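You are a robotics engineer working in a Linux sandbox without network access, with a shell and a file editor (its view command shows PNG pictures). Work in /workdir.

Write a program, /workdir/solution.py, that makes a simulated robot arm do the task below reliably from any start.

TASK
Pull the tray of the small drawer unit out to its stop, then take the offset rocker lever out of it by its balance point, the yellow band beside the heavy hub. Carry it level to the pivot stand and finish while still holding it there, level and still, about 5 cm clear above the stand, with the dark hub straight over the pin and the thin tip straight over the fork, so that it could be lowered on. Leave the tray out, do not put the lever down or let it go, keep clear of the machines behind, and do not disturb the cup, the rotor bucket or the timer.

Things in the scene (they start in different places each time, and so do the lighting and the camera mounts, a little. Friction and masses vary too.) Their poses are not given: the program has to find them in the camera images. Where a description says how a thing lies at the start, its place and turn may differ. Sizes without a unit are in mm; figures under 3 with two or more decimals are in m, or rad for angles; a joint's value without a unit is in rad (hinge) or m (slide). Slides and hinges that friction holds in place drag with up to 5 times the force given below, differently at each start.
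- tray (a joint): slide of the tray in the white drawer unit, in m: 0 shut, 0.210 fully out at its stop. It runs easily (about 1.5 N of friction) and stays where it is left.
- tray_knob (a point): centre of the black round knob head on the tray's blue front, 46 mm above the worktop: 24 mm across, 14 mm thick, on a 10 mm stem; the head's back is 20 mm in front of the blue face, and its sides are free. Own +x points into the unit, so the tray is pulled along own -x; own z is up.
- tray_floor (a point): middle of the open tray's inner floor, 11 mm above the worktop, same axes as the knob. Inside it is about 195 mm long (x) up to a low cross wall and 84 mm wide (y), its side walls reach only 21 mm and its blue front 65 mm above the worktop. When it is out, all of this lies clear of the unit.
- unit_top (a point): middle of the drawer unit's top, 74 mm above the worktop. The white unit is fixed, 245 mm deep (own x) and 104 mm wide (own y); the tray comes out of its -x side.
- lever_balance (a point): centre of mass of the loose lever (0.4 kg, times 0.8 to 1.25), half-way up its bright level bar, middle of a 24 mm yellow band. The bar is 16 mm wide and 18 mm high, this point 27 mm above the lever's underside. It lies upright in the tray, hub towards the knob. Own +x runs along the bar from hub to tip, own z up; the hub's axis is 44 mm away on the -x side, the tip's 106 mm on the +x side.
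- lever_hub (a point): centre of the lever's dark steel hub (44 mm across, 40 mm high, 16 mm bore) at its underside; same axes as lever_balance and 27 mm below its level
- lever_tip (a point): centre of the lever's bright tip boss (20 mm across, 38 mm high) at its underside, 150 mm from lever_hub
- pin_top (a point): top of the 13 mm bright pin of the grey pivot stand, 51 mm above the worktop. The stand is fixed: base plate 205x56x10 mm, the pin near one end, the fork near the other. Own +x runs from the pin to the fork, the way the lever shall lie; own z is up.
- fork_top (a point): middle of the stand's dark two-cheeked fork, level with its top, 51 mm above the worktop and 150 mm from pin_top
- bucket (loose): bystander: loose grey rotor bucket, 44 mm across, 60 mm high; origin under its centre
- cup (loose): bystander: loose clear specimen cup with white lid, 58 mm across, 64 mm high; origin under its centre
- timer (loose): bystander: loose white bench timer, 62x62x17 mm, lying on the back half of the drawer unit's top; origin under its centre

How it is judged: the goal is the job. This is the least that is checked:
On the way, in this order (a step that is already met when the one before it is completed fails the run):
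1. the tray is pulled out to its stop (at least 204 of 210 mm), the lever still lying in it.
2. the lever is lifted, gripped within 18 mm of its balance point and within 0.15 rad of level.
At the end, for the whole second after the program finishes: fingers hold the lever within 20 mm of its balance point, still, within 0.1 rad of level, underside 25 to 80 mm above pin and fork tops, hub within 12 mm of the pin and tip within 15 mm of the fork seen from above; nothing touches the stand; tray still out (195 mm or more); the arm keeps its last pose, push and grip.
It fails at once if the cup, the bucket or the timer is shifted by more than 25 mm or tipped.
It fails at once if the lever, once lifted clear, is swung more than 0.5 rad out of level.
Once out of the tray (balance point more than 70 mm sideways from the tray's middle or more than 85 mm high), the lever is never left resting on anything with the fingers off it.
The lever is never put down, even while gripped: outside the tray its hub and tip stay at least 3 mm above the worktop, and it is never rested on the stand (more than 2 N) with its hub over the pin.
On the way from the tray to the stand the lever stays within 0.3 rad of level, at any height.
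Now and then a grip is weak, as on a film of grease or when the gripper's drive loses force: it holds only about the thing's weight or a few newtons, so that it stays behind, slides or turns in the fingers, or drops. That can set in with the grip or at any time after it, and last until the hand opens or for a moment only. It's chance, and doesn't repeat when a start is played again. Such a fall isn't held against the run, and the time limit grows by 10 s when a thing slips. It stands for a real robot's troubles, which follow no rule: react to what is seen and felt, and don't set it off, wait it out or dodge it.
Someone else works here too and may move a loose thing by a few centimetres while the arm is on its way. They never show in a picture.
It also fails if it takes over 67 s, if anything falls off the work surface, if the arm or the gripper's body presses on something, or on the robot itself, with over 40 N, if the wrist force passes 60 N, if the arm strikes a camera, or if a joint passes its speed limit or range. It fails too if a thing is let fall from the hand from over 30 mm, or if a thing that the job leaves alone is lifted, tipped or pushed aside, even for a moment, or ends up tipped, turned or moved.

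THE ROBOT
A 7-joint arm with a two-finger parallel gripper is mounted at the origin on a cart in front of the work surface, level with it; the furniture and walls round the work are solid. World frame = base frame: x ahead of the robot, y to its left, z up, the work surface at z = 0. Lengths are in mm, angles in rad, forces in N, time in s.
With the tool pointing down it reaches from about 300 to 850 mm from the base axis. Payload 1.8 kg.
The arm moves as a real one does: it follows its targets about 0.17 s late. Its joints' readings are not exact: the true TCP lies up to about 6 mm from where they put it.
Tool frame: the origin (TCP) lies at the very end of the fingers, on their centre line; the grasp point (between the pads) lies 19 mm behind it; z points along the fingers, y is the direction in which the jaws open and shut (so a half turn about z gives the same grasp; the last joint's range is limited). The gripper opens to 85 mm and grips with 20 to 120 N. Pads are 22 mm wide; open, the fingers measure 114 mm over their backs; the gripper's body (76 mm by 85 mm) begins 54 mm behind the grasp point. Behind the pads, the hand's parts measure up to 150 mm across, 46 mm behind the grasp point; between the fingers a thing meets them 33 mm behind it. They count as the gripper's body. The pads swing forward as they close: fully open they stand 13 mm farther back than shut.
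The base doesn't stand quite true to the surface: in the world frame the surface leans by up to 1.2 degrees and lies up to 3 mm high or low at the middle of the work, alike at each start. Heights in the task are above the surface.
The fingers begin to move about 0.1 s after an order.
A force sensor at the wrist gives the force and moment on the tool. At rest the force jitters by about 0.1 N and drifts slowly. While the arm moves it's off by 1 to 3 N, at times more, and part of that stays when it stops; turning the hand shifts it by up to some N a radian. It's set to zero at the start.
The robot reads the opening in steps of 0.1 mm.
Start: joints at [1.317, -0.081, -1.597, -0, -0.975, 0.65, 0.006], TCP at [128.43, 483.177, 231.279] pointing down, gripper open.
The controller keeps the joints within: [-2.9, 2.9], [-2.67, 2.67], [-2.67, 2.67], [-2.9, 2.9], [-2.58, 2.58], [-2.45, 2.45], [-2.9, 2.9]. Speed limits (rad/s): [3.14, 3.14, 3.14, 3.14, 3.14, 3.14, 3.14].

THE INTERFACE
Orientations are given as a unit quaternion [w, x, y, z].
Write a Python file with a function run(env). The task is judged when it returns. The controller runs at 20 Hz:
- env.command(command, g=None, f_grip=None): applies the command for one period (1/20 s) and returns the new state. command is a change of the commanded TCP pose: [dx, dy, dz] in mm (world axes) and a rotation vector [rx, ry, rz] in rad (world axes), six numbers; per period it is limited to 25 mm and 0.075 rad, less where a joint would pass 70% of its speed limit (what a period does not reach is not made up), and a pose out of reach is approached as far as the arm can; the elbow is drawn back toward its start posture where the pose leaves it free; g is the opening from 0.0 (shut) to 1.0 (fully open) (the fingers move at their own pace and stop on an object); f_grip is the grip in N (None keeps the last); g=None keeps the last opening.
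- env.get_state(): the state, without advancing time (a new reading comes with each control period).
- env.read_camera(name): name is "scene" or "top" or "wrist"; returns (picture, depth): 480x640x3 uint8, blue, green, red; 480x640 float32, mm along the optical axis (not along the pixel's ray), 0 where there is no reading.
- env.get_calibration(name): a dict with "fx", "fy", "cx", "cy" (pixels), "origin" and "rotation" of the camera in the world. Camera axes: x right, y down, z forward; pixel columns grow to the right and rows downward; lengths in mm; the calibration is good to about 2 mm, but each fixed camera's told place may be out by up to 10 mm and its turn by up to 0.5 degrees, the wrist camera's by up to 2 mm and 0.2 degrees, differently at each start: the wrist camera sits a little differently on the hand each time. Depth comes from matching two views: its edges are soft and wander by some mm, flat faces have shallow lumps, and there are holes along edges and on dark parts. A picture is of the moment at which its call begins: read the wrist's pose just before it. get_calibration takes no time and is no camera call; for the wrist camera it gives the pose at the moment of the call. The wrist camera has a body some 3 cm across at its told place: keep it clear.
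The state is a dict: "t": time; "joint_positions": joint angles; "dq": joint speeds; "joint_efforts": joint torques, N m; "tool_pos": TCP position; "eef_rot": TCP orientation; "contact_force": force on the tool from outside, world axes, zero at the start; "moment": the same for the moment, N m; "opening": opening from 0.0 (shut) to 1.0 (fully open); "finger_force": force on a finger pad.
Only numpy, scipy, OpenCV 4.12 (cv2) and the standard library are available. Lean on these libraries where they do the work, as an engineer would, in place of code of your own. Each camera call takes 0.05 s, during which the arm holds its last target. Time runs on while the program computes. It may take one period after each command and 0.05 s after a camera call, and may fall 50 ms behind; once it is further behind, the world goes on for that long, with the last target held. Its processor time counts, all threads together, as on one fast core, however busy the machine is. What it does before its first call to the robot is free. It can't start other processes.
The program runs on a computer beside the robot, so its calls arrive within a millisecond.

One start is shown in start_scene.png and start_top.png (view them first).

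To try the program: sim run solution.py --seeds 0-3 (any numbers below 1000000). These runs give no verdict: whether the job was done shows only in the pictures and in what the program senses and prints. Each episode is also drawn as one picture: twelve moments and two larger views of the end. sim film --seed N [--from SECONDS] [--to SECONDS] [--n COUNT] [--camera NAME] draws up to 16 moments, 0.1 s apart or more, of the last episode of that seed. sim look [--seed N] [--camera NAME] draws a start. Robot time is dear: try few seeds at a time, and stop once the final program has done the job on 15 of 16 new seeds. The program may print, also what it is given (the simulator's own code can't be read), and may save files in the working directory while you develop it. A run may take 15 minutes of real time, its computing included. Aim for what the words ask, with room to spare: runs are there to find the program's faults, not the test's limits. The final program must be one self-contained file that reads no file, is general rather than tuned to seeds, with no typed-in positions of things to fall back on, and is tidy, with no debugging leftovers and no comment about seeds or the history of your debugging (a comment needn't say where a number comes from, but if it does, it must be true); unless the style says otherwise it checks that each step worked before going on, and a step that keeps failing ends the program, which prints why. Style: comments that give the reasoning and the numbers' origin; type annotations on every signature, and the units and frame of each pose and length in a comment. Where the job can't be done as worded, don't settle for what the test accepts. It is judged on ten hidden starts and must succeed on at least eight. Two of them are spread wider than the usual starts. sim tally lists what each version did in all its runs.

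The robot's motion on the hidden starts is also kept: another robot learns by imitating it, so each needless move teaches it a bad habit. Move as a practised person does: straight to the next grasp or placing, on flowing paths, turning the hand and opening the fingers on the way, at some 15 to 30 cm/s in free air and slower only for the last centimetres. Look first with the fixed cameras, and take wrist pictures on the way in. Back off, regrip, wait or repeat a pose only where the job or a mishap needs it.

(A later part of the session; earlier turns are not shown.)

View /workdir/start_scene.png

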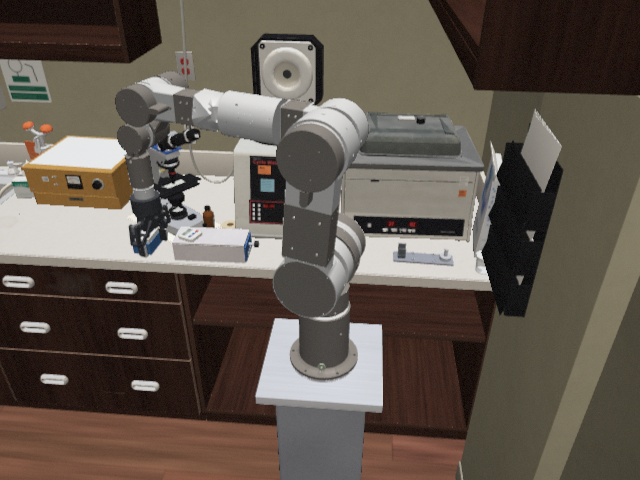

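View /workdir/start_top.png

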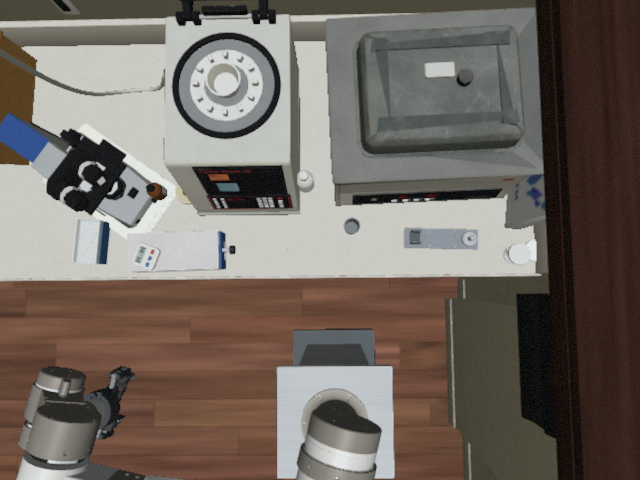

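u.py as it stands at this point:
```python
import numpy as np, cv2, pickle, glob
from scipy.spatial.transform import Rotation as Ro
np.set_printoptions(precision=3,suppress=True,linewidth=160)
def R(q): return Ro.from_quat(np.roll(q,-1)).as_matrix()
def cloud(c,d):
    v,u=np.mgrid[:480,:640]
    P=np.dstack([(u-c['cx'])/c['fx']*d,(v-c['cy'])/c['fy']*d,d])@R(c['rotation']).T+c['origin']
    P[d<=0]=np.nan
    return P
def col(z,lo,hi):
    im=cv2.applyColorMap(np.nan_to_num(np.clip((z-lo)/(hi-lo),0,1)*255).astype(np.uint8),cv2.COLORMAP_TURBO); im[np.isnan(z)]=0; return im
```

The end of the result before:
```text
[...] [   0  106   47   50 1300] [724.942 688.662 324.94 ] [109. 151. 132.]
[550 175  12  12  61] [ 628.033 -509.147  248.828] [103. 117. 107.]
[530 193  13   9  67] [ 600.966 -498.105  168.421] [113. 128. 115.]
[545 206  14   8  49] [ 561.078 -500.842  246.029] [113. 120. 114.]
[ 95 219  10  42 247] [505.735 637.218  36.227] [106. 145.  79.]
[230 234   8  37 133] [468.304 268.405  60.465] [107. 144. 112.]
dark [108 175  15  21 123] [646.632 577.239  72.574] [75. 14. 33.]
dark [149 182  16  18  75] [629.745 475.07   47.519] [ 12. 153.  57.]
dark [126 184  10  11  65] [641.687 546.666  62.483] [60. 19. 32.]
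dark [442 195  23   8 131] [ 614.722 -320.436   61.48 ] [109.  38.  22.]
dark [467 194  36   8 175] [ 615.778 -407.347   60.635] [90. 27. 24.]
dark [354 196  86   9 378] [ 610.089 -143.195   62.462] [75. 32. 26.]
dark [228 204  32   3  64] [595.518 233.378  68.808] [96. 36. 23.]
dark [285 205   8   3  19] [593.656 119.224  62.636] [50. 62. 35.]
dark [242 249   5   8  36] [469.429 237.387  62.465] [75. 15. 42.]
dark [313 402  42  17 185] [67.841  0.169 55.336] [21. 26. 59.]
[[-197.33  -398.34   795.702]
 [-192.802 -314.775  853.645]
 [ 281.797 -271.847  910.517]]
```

```bash
cd /workdir; cat > logwrap.py <<'E'

# ---- development wrapper: records everything
import pickle as _pk, time as _tm
class _Log:
    def __init__(s, env): s.e=env; s.rows=[]; s.fr=[]
    def command(s,c,g=None,f_grip=None):
        st=s.e.command(c,g=g,f_grip=f_grip); s.rows.append((np.array(c),g,st)); return st
    def get_state(s): return s.e.get_state()
    def get_calibration(s,n): return s.e.get_calibration(n)
    def read_camera(s,n):
        st=s.e.get_state(); c=s.e.get_calibration(n); im,d=s.e.read_camera(n); s.fr.append((n,st,c,im,d)); return im,d
_run=run
def run(env):
    L=_Log(env)
    try: _run(L)
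    finally:
        k=int(_tm.time()*1000)%10**9
        print('log',k)
        _pk.dump((L.rows,L.fr),open(f'/workdir/d/r_{k}.pkl','wb'))
E
cat > fly0.py <<'E'
import numpy as np, cv2
from scipy.spatial.transform import Rotation as Ro
def R(q): return Ro.from_quat(np.roll(q,-1))
def run(env):
    c=env.get_calibration('top'); im,d=env.read_camera('top')
    hsv=cv2.cvtColor(im,cv2.COLOR_BGR2HSV)
    m=((hsv[...,0]>95)&(hsv[...,0]<125)&(hsv[...,1]>110)&(hsv[...,2]>40)).astype(np.uint8)
    n,l,st,ce=cv2.connectedComponentsWithStats(m)
    for i in range(1,n):
        if st[i,3]>30 and 150<st[i,0]<300:
            r=R(c['rotation']).apply([(ce[i,0]-c['cx'])/c['fx'],(ce[i,1]-c['cy'])/c['fy'],1]); k=c['origin']+r*(60-c['origin'][2])/r[2]
    s=env.get_state(); p=s['tool_pos'].copy(); r=R(s['eef_rot'])
    down=Ro.from_matrix([[0,1,0],[1,0,0],[0,0,-1]])
    def go(q,T,g,every):
        nonlocal p,r
        n=int(T*20); rv=(down*r.inv()).as_rotvec(); a=0
        for i in range(1,n+1):
            b=.5-.5*np.cos(np.pi*i/n); env.command(np.r_[(q-p)*(b-a),rv*(b-a)],g=g); a=b
            if i%every==0: env.read_camera('wrist')
        p=q;r=down
        for i in range(10): env.command(np.zeros(6))
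        env.read_camera('wrist'); print(q,env.get_state()['tool_pos'],env.get_state()['joint_positions'])
    go(np.array([k[0],k[1]-28,110]),2.4,.6,8)
    go(np.array([465,-270,125]),3.2,.2,8)
    env.read_camera('top');env.read_camera('scene')
E
cat fly0.py logwrap.py > fly.py; rm d/r_* 2>/dev/null; sim run fly.py --seeds 1; ls pics
```

```text
seed 1: ran (8.85 s)
  peaks (forces smoothed over 0.04 s; joint_speed as a share of its limit): {'wrist_N': 1.56, 'joint_speed': 0.21}
  printed:
    [467.63081489 319.46825065 110.        ] [469.99513935 326.16209446 120.17392756] [ 0.59939486  0.17294399 -1.57080723  0.01728277 -0.82167244  0.56274715
     -0.974639  ]
    [ 465 -270  125] [ 467.46968643 -263.25508497  135.11160583] [-0.52273739  0.08551081 -1.62959333  0.0196451  -0.8689108   0.56723056
     -2.09634582]
    log 217718085
seed 1 drawn, picture: /workdir/pics/film_3_1.png
1 run
a.png
b.png
c.png
film_3_1.png
look_1.png
look_2.png
look_3.png
look_4.png
look_5.png
look_6.png
m.png
```

```bash
cd /workdir; cat > show.py <<'E'
from u import *
import sys
rows,fr=pickle.load(open(f'd/r_{sys.argv[1]}.pkl','rb'))
idx=eval(sys.argv[2]) if len(sys.argv)>2 else range(len(fr))
ims=[]
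for i in idx:
    if i>=len(fr): break
    n,st,c,im,d=fr[i]; im=im.copy(); cv2.putText(im,f"{i} t={st['t']:.2f} {st['tool_pos'].round()}",(5,20),0,.6,(0,0,255),2); ims.append(im)
    if len(sys.argv)>3: ims.append(col(cloud(c,d)[...,2],-20,130))
w=4 if len(sys.argv)>3 or len(ims)>9 else 3
while len(ims)%w: ims.append(ims[0]*0)
I=np.vstack([np.hstack(ims[i:i+w]) for i in range(0,len(ims),w)])
cv2.imwrite('pics/a.png',cv2.resize(I,None,fx=3/w,fy=3/w,interpolation=cv2.INTER_AREA))
E
python3 show.py 217718085 "range(3,19)"; python3 -c "
from u import *
rows,fr=pickle.load(open('d/r_217718085.pkl','rb'))
p=fr[0][1]['tool_pos'].copy()
for i,(c,g,s) in enumerate(rows):
    p+=c[:3]
    if i<14 or i%4==0 or 46<i<60: print(round(s['t'],2),p,s['tool_pos']-p,s['contact_force'],round(s['opening'],3),R(s['eef_rot'])[:,2])
"
```

View /workdir/pics/a.png

View /workdir/pics/film_3_1.png

```text
0.1 [126.642 477.17  222.02 ] [-0.445  0.03  -0.099] [ 0.021  0.286 -0.088] 1.001 [-0.006 -0.019 -1.   ]
0.15 [127.738 476.666 221.663] [-1.365  1.076  0.961] [-0.018  0.541  0.719] 1.001 [-0.006 -0.017 -1.   ]
0.2 [129.558 475.828 221.07 ] [-3.39   1.375  0.869] [-0.103  0.063 -0.129] 0.934 [-0.006 -0.019 -1.   ]
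0.25 [132.097 474.661 220.244] [-5.975  2.124  1.184] [-0.357 -0.049 -1.388] 0.857 [-0.007 -0.02  -1.   ]
0.3 [135.342 473.168 219.188] [-8.155  3.892  2.919] [-0.684  0.46  -0.013] 0.776 [-0.006 -0.018 -1.   ]
0.35 [139.279 471.357 217.906] [-10.063   5.488   5.109] [-0.762 -0.011  0.444] 0.691 [-0.006 -0.016 -1.   ]
0.4 [143.892 469.235 216.405] [-11.932   7.618   7.5  ] [-0.315 -0.15   0.406] 0.61 [-0.005 -0.012 -1.   ]
0.45 [149.162 466.811 214.69 ] [-13.518  10.113  10.433] [-1.184  0.128 -0.05 ] 0.601 [-0.004 -0.008 -1.   ]
0.55 [155.064 464.096 212.769] [-10.305  11.87   14.057] [0.996 1.415 1.421] 0.601 [-0.001  0.001 -1.   ]
0.6 [161.576 461.101 210.649] [-13.651  13.287  15.251] [-0.545  0.456  0.203] 0.601 [-0.001  0.002 -1.   ]
0.65 [168.667 457.839 208.341] [-16.843  14.729  15.961] [-0.83   0.543 -1.24 ] 0.601 [-0.001  0.002 -1.   ]
0.7 [176.308 454.324 205.854] [-19.073  15.834  16.579] [ 0.092  0.298 -1.328] 0.601 [-0.001  0.002 -1.   ]
0.75 [184.467 450.572 203.199] [-21.331  16.752  17.12 ] [-0.045  1.019 -2.277] 0.601 [-0.001  0.002 -1.   ]
0.8 [193.107 446.597 200.386] [-23.307  17.586  17.701] [-0.857 -0.552  0.116] 0.601 [-0.001  0.002 -1.   ]
1.0 [221.544 433.516 191.131] [-19.525  15.813  16.64 ] [ 1.3   -0.972  1.006] 0.601 [ 0.001  0.003 -1.   ]
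1.2 [263.771 414.093 177.387] [-30.408  21.769  22.983] [-0.612  0.163 -0.802] 0.601 [ 0.004  0.01  -1.   ]
1.45 [308.268 393.625 162.904] [-22.1    17.755  21.035] [ 3.59   0.8   -1.203] 0.601 [ 0.007  0.012 -1.   ]
1.65 [352.004 373.507 148.669] [-30.883  20.389  22.466] [-1.293  2.683 -0.457] 0.601 [ 0.007  0.012 -1.   ]
1.9 [391.999 355.11  135.652] [-21.618  12.872  15.572] [1.937 0.524 1.235] 0.601 [ 0.003  0.009 -1.   ]
2.1 [425.525 339.688 124.739] [-25.128  14.486  16.937] [ 0.066  0.52  -0.161] 0.601 [ 0.002  0.012 -1.   ]
2.35 [450.3   328.292 116.676] [-12.782   8.71   12.15 ] [1.128 0.295 0.307] 0.601 [ 0.003  0.014 -1.   ]
2.55 [464.634 321.699 112.011] [-8.839 10.14  12.637] [ 0.169  0.518 -0.742] 0.601 [ 0.004  0.02  -1.   ]
2.7 [467.916 320.189 110.942] [-2.89   7.527 10.257] [ 0.205 -0.605  0.473] 0.601 [ 0.002  0.02  -1.   ]
2.8 [467.916 320.189 110.942] [0.309 6.25  9.278] [-0.022 -0.011  0.342] 0.601 [ 0.001  0.021 -1.   ]
2.85 [467.916 320.189 110.942] [1.04  6.075 9.193] [ 0.37   0.129 -0.013] 0.601 [ 0.001  0.021 -1.   ]
2.9 [467.916 320.189 110.942] [1.459 6.062 9.25 ] [-0.248  0.258 -0.253] 0.601 [ 0.002  0.021 -1.   ]
2.95 [467.916 320.189 110.942] [1.72  6.099 9.347] [-0.358  0.134 -0.229] 0.601 [ 0.002  0.022 -1.   ]
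3.0 [467.916 320.189 110.942] [1.865 6.128 9.403] [-0.616  0.163  0.039] 0.601 [ 0.002  0.022 -1.   ]
3.05 [467.916 320.189 110.942] [1.934 6.125 9.41 ] [-0.186  0.084 -0.163] 0.601 [ 0.002  0.022 -1.   ]
3.1 [467.916 320.189 110.942] [1.961 6.101 9.373] [-0.409  0.266  0.062] 0.601 [ 0.002  0.022 -1.   ]
3.15 [467.916 320.189 110.942] [1.992 6.071 9.33 ] [-0.026  0.228  0.064] 0.601 [ 0.002  0.022 -1.   ]
3.2 [467.916 320.189 110.942] [2.017 6.036 9.286] [ 0.064  0.393 -0.224] 0.601 [ 0.002  0.022 -1.   ]
3.25 [467.916 320.189 110.942] [2.05  5.996 9.255] [ 0.156  0.386 -0.264] 0.601 [ 0.002  0.022 -1.   ]
3.35 [467.914 319.834 110.951] [2.112 6.302 9.204] [-0.295 -0.198  0.018] 0.601 [ 0.002  0.022 -1.   ]
3.4 [467.91  318.77  110.978] [2.133 7.326 9.164] [-0.149  0.235  0.216] 0.601 [ 0.001  0.022 -1.   ]
3.45 [467.902 316.999 111.023] [2.233 8.983 9.14 ] [-0.411  0.642 -0.089] 0.531 [ 0.001  0.022 -1.   ]
3.65 [467.839 302.96  111.381] [ 4.474 18.567  9.368] [-0.127  0.401 -1.347] 0.204 [ 0.003  0.023 -1.   ]
3.9 [467.729 278.257 112.009] [ 3.273 24.753  9.178] [-1.056  1.156 -0.657] 0.201 [ 0.003  0.023 -1.   ]
4.1 [467.575 243.839 112.885] [ 2.799 33.238  8.836] [-0.671  0.723 -0.433] 0.201 [ 0.002  0.022 -1.   ]
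4.35 [467.384 201.028 113.974] [ 2.828 37.376  8.94 ] [0.812 0.947 0.955] 0.201 [ 0.003  0.023 -1.   ]
4.55 [467.163 151.47  115.236] [ 2.988 45.416  8.633] [2.53  0.437 1.358] 0.201 [ 0.002  0.022 -1.   ]
4.8 [466.92  97.07 116.62] [ 3.005 45.841  9.035] [-0.379  1.348  0.748] 0.201 [ 0.003  0.023 -1.   ]
5.0 [466.665  39.917 118.074] [ 3.329 51.742  8.923] [-1.105 -0.843  1.273] 0.201 [ 0.003  0.022 -1.   ]
5.25 [466.408 -17.791 119.543] [ 3.06  48.14   9.113] [-0.288  2.546 -2.709] 0.201 [ 0.004  0.023 -1.   ]
5.45 [466.158 -73.838 120.969] [ 3.029 51.166  8.103] [ 0.95   0.295 -1.089] 0.201 [ 0.006  0.022 -1.   ]
5.7 [ 465.924 -126.069  122.298] [-1.315 44.908  7.49 ] [-0.812  0.806 -1.521] 0.201 [-0.     0.023 -1.   ]
5.9 [ 465.717 -172.476  123.479] [-1.149 44.818  7.523] [-1.092  0.851 -0.649] 0.201 [ 0.     0.023 -1.   ]
6.15 [ 465.544 -211.278  124.466] [-1.603 36.08   7.423] [ 0.723  1.594 -0.414] 0.201 [-0.001  0.024 -1.   ]
6.35 [ 465.412 -240.981  125.222] [-1.261 32.143  7.658] [-1.116  0.108 -1.066] 0.201 [-0.001  0.024 -1.   ]
6.6 [ 465.325 -260.446  125.717] [ 1.494 21.281  8.262] [-0.064  0.864 -0.94 ] 0.201 [ 0.001  0.025 -1.   ]
6.8 [ 465.287 -268.924  125.933] [ 2.187 13.562  8.702] [-0.609  0.563 -1.608] 0.201 [ 0.002  0.023 -1.   ]
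7.05 [ 465.285 -269.279  125.942] [2.154 6.825 9.019] [ 0.465  0.015 -0.441] 0.201 [ 0.001  0.022 -1.   ]
7.25 [ 465.285 -269.279  125.942] [2.236 6.247 9.2  ] [-0.136  0.109 -0.17 ] 0.201 [ 0.001  0.022 -1.   ]
```

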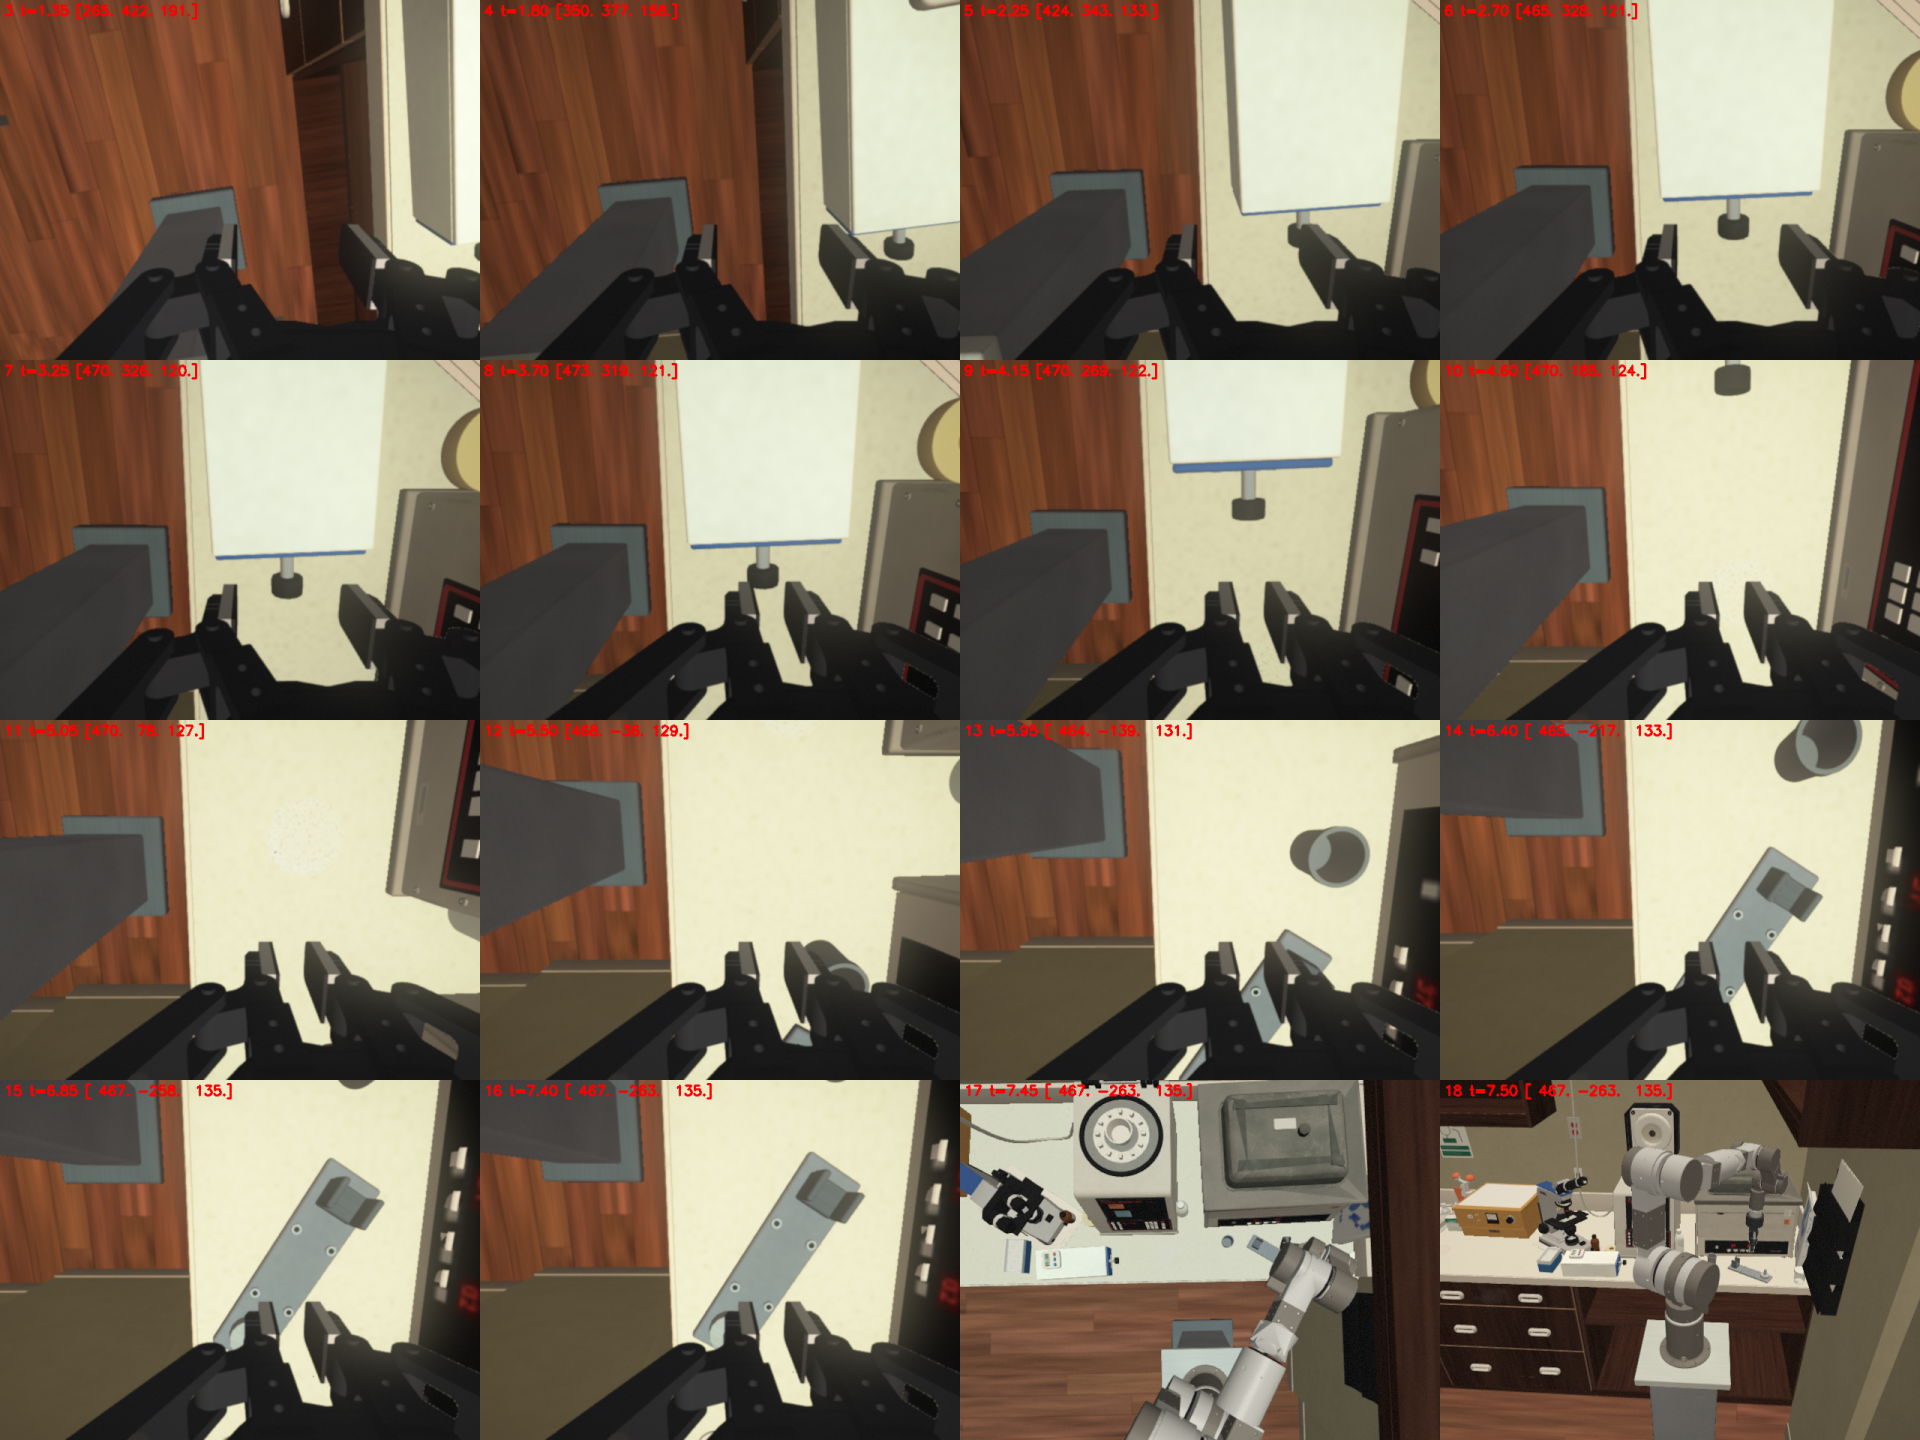

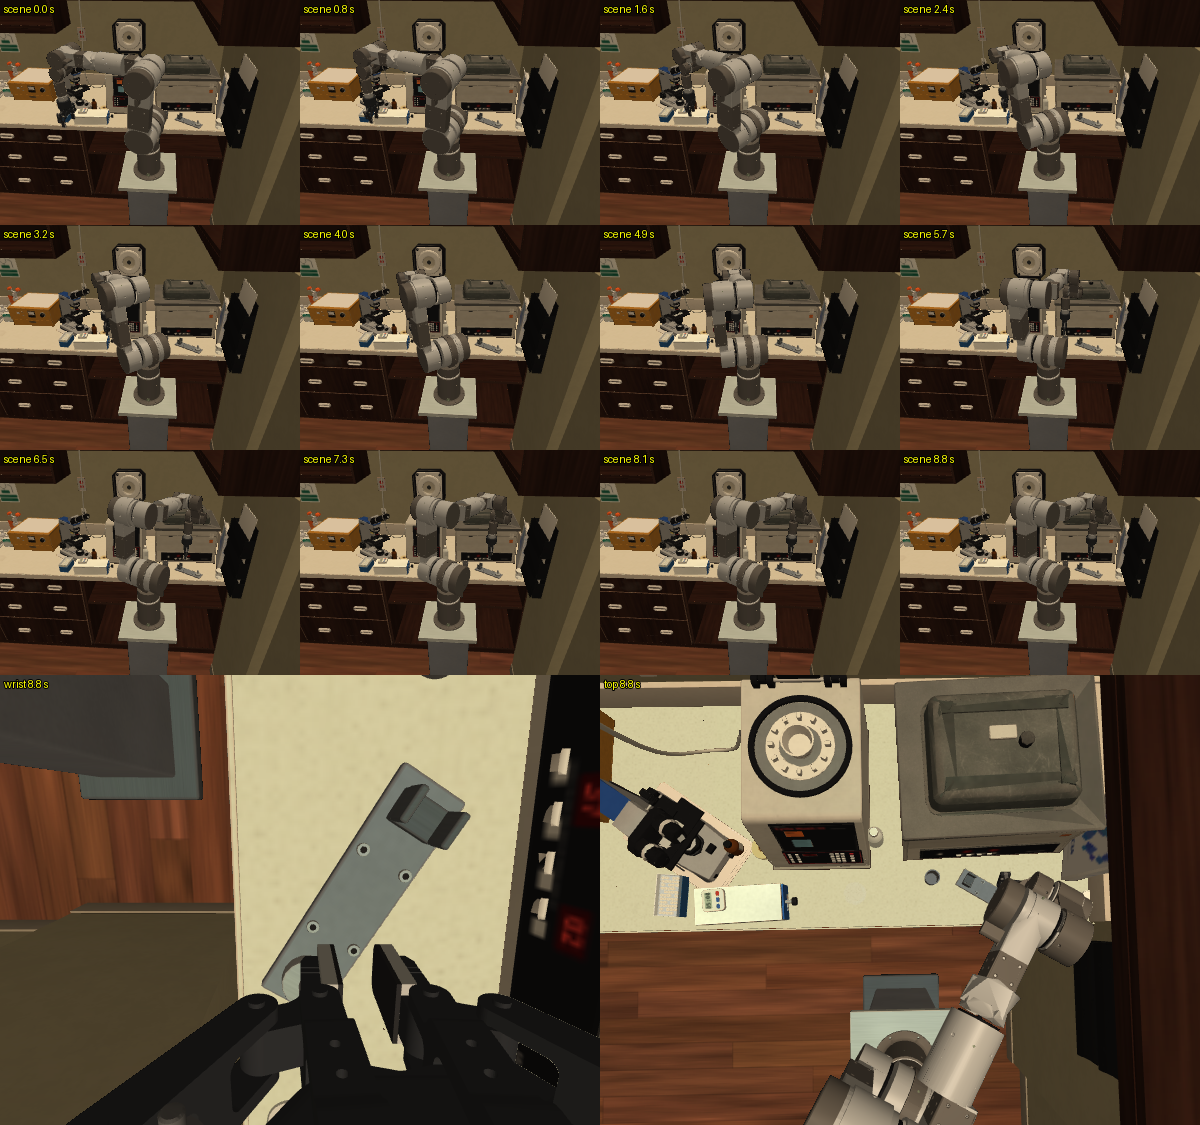

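```bash
cd /workdir; cat > t2.py <<'E'
from u import *
from scipy.optimize import least_squares
rows,fr=pickle.load(open('d/r_217718085.pkl','rb'))
for i in range(4,17):
    n,st,c,im,d=fr[i];P=cloud(c,d)[::3,::3]
    k=(abs(P[...,2])<20)&(P[...,0]>410)&(P[...,0]<570)
    Q=P[k];w=np.ones(len(Q),bool)
    for t in (6,3,2,2):
        A=np.c_[Q[:,:2],np.ones(len(Q))];pl=np.linalg.lstsq(A[w],Q[w,2],rcond=None)[0];r=Q[:,2]-A@pl;w=abs(r)<t
    h=P[...,2]-P[...,0]*pl[0]-P[...,1]*pl[1]-pl[2]
    print(i,pl[:2]*57.3,Q[w].mean(0),r[w].std().round(2),w.sum(),'top',np.median(h[(h>68)&(h<80)]))
    if i in (7,16):
        P=cloud(c,d);h=P[...,2]-P[...,0]*pl[0]-P[...,1]*pl[1]-pl[2]
        cv2.imwrite(f'pics/w{i}.png',np.hstack([im,col(h,-10,80)]))
cv2.imwrite('pics/a.png',cv2.resize(np.vstack([cv2.imread('pics/w7.png'),cv2.imread('pics/w16.png')]),None,fx=1.4,fy=1.4))
T=np.array([s['t'] for c,g,s in rows]);C=np.cumsum([c[:3] for c,g,s in rows],0)+[128.43,483.177,231.279];M=np.array([s['tool_pos'] for c,g,s in rows])
def sim(x):
    a=b=C[0].copy();o=[];tp=T[0]-.05
    for i,t in enumerate(T):
        n=round((t-tp)/.05);tp=t
        for k in range(n):
            u=C[i] if k==n-1 else C[i-1]
            a=a+x[0]*(u-a);b=b+x[1]*(a-b)
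        o.append(b)
    return (np.array(o)-M)[12:].ravel()
r=least_squares(sim,[.4,.5]);print(r.x,r.fun.reshape(-1,3).std(0),abs(r.fun).max())
E
python3 t2.py; for s in $(seq 10 33); do sim look --seed $s --camera top >/dev/null; done; python3 -c "
import cv2,numpy as np
im=[cv2.imread(f'pics/look_{i}.png')[170:310,60:560] for i in range(10,34)]
cv2.imwrite('pics/m.png',np.vstack([np.hstack(im[i:i+3]) for i in range(0,24,3)]))"
```

View /workdir/pics/a.png

View /workdir/pics/m.png

```text
4 [-0.491  0.657] [457.383 326.491   4.978] 0.73 1430 top 73.86098532429
5 [-0.543  0.642] [461.903 285.334   4.285] 0.67 2820 top 73.84528637134686
6 [-0.537  0.617] [496.639 283.403   3.876] 0.67 3157 top 73.83869208924789
7 [-0.57   0.603] [502.158 283.318   3.806] 0.67 3201 top 73.88538076496391
8 [-0.573  0.588] [497.194 295.945   3.943] 0.66 2688 top 73.901062590211
9 [-0.564  0.522] [490.358 268.233   3.433] 0.68 5182 top 73.99508810854158
10 [-0.58   0.509] [489.191 227.368   2.577] 0.69 8979 top 72.6288042143246
11 [-0.631  0.512] [488.811 122.269   1.019] 0.7 9060 top 73.09171449769104
12 [-0.694  0.485] [487.48   11.086  -0.607] 0.7 8729 top 73.57283745937008
13 [-0.736  0.478] [483.582 -85.416  -1.889] 0.69 7781 top 72.5622161715084
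14 [-0.76   0.476] [ 477.449 -167.147   -2.802] 0.71 6615 top 72.85458670893458
15 [-0.761  0.466] [ 484.184 -203.234   -3.346] 0.71 6432 top 73.2735816506307
16 [-0.785  0.461] [ 484.781 -208.446   -3.396] 0.71 6373 top 72.93130441253605
[0.378 0.378] [1.597 1.776 1.234] 4.927128242604226
[ WARN:0@0.242] global loadsave.cpp:275 findDecoder imread_('pics/look_31.png'): can't open/read file: check file path/integrity
Traceback (most recent call last):
  File "<string>", line 3, in <module>
    im=[cv2.imread(f'pics/look_{i}.png')[170:310,60:560] for i in range(10,34)]
        ~~~~~~~~~~~~~~~~~~~~~~~~~~~~~~~~^^^^^^^^^^^^^^^^
TypeError: 'NoneType' object is not subscriptable
```

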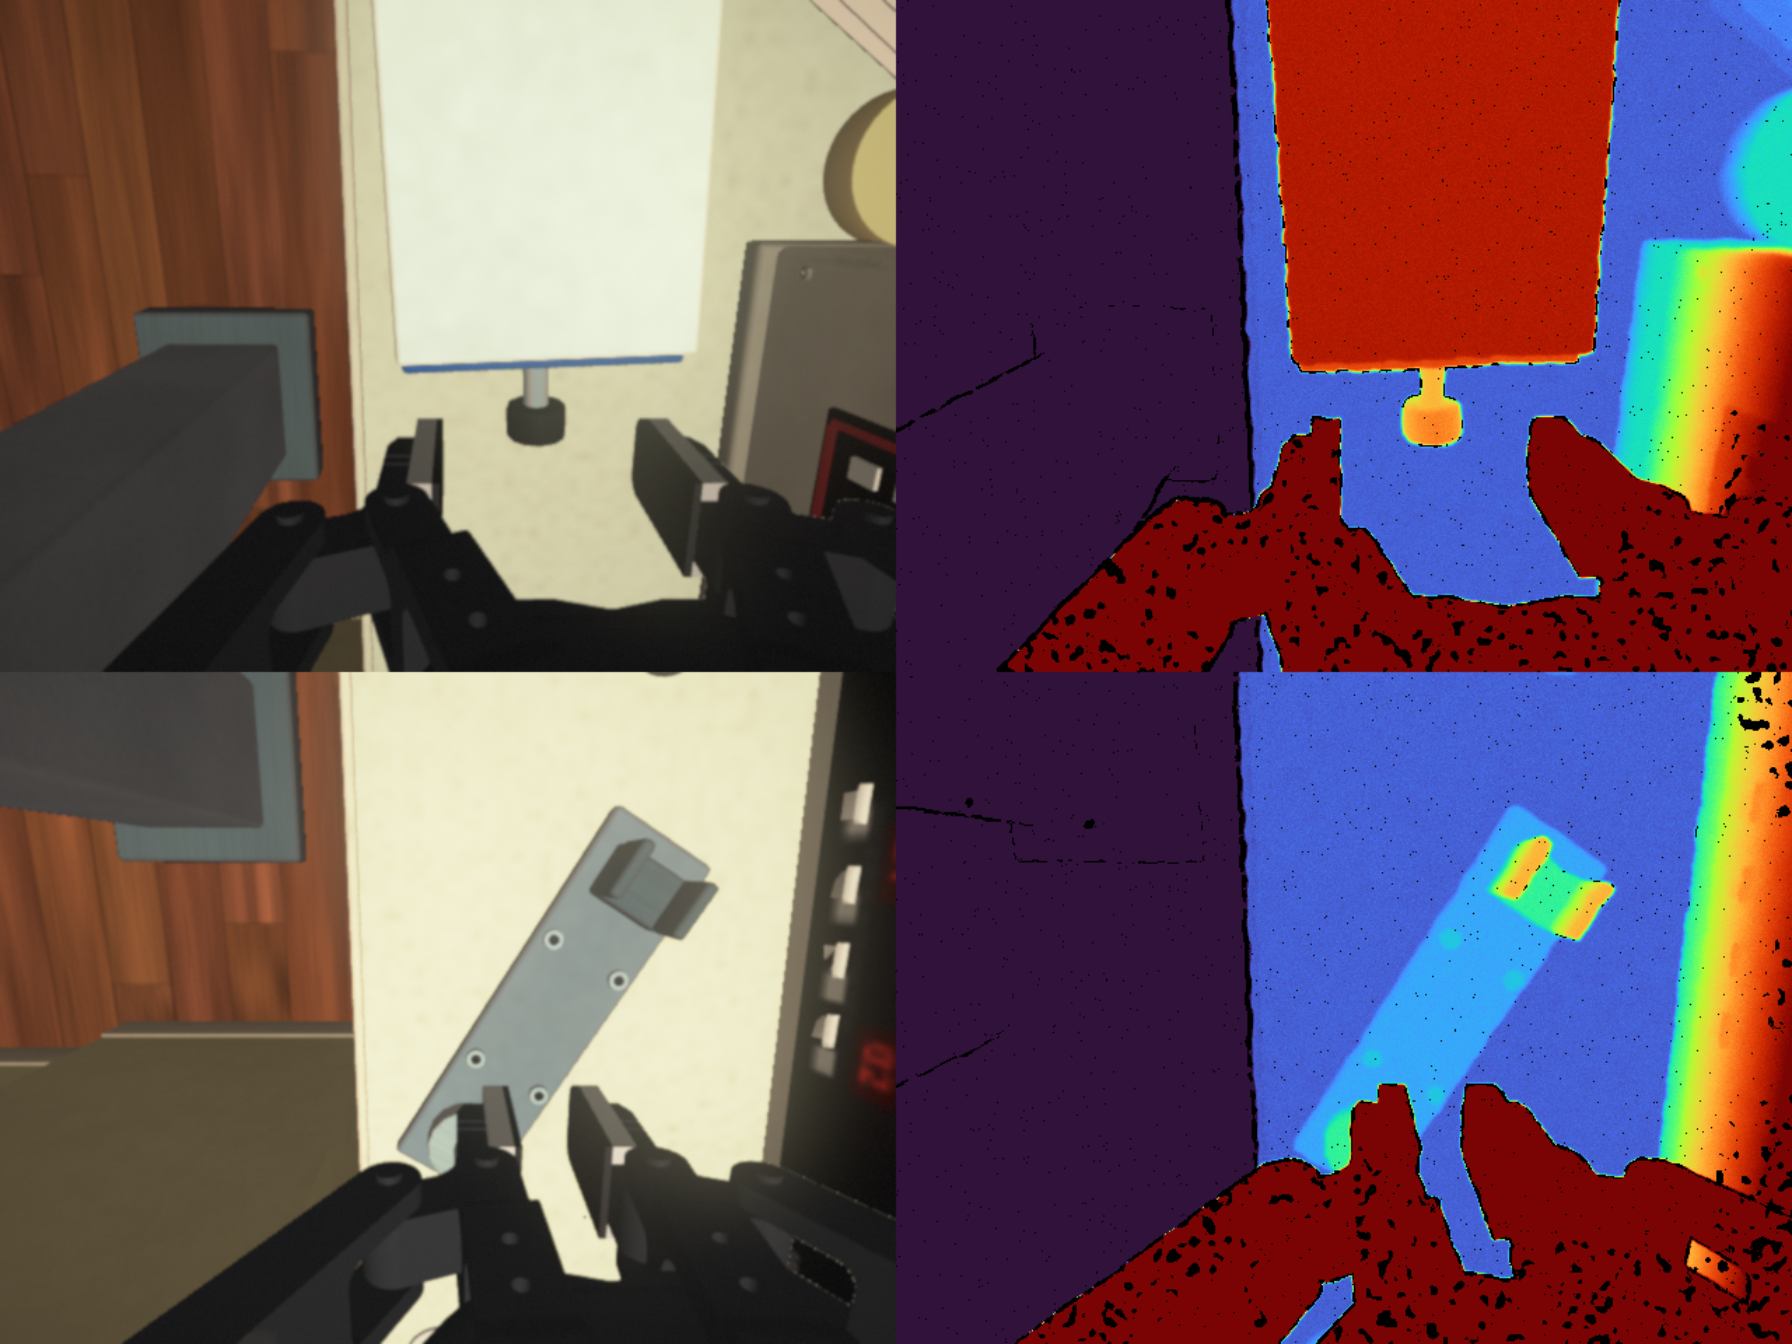

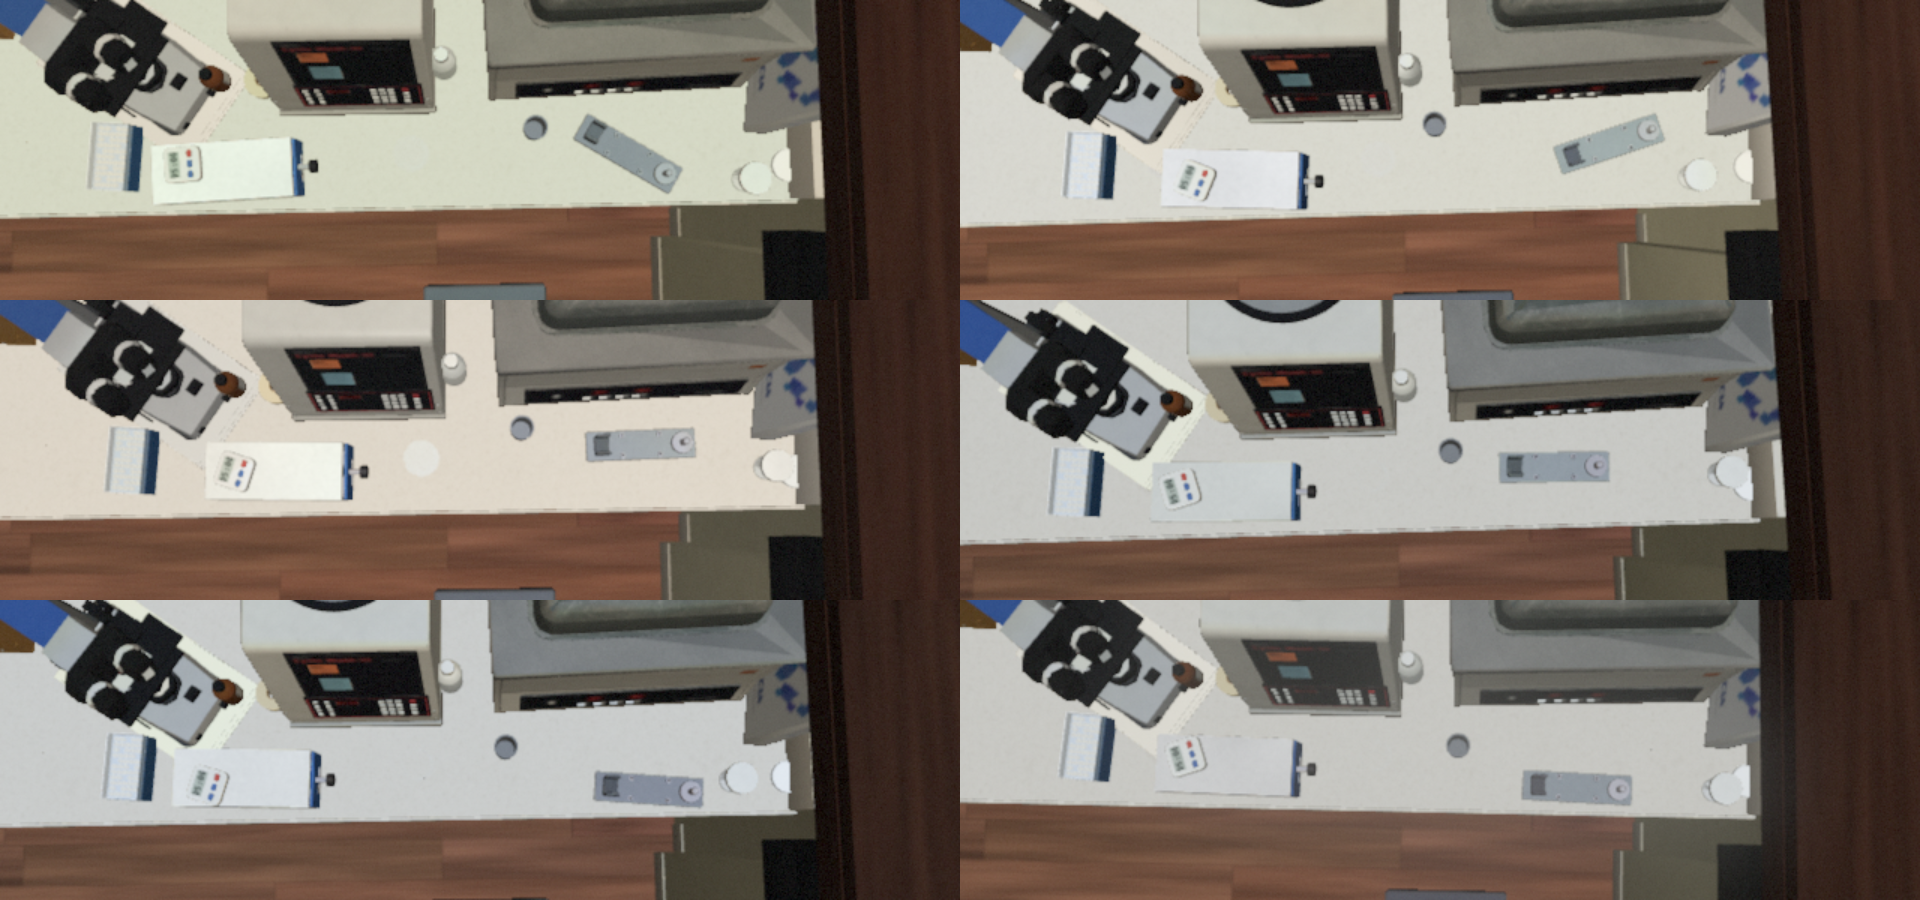

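```bash
cd /workdir; ls pics; sim look --seed 31 --camera top; python3 -c "
import cv2,numpy as np
im=[cv2.imread(f'pics/look_{i}.png')[170:310,60:560] for i in range(10,31)]
cv2.imwrite('pics/m.png',np.vstack([np.hstack(im[i:i+3]) for i in range(0,21,3)]))"
cat > t3.py <<'E'
from u import *
rows,fr=pickle.load(open('d/r_217718085.pkl','rb'))
for i in (14,16):
    n,st,c,im,d=fr[i];P=cloud(c,d)
    h=P[...,2]-((P[...,0]-484.8)*-.785+(P[...,1]+208.4)*.461)/57.3+3.4
    k=(h>6)&(h<13)&(P[...,0]<570)&(P[...,0]>410)&(P[...,1]<-140)
    k=cv2.morphologyEx(k.astype(np.uint8),cv2.MORPH_OPEN,np.ones((5,5)))>0
    Q=P[k][:,:2];r=cv2.minAreaRect(Q.astype(np.float32));print(r)
    b=cv2.boxPoints(r);e=[b[1]-b[0],b[2]-b[1]];e=max(e,key=np.linalg.norm);e/=np.linalg.norm(e);e*=np.sign(e[1]);nn=np.array([-e[1],e[0]])
    end=(Q@e).max();mid=np.array(r[0])@nn
    for lo,hi in((20,35),(42,55)):
      F=P[(h>lo)&(h<hi)&(P[...,0]<565)&(P[...,0]>470)&(P[...,1]<-140)&(P[...,1]>-220)][:,:2]
      print(np.percentile(F@e-end,[1,50,99]),np.percentile(F@nn-mid,[1,50,99]))
    k=(h>18)&(h<30)&(P[...,1]<-280)&(P[...,0]<470)
    if k.any(): print('boss',np.percentile(P[k][:,:2]@e-end,[1,50,99]),np.median(h[k]))
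E
python3 t3.py
```

View /workdir/pics/m.png

```text
a.png
b.png
c.png
film_3_1.png
look_1.png
look_10.png
look_11.png
look_12.png
look_13.png
look_14.png
look_15.png
look_16.png
look_17.png
look_18.png
look_19.png
look_2.png
look_20.png
look_21.png
look_22.png
look_23.png
look_24.png
look_25.png
look_26.png
look_27.png
look_28.png
look_29.png
look_3.png
look_30.png
look_4.png
look_5.png
look_6.png
look_7.png
look_8.png
look_9.png
m.png
w16.png
w7.png
picture: /workdir/pics/look_31.png
((503.5458068847656, -245.13145446777344), (149.30137634277344, 56.85145950317383), 58.8138313293457)
[-40.47  -27.084 -14.406] [-20.731  -5.793  18.535]
[-39.432 -26.536 -15.696] [-20.801  13.325  18.648]
boss [-253.552 -209.068 -138.005] 20.955515031814564
((488.65423583984375, -269.43170166015625), (206.2137908935547, 56.65452194213867), 58.54548645019531)
[-40.761 -27.873 -11.192] [-25.731  -3.771  18.794]
[-40.39  -26.841 -15.403] [-19.816  13.527  18.563]
boss [-289.338 -181.439 -142.791] 23.67208623469506
```

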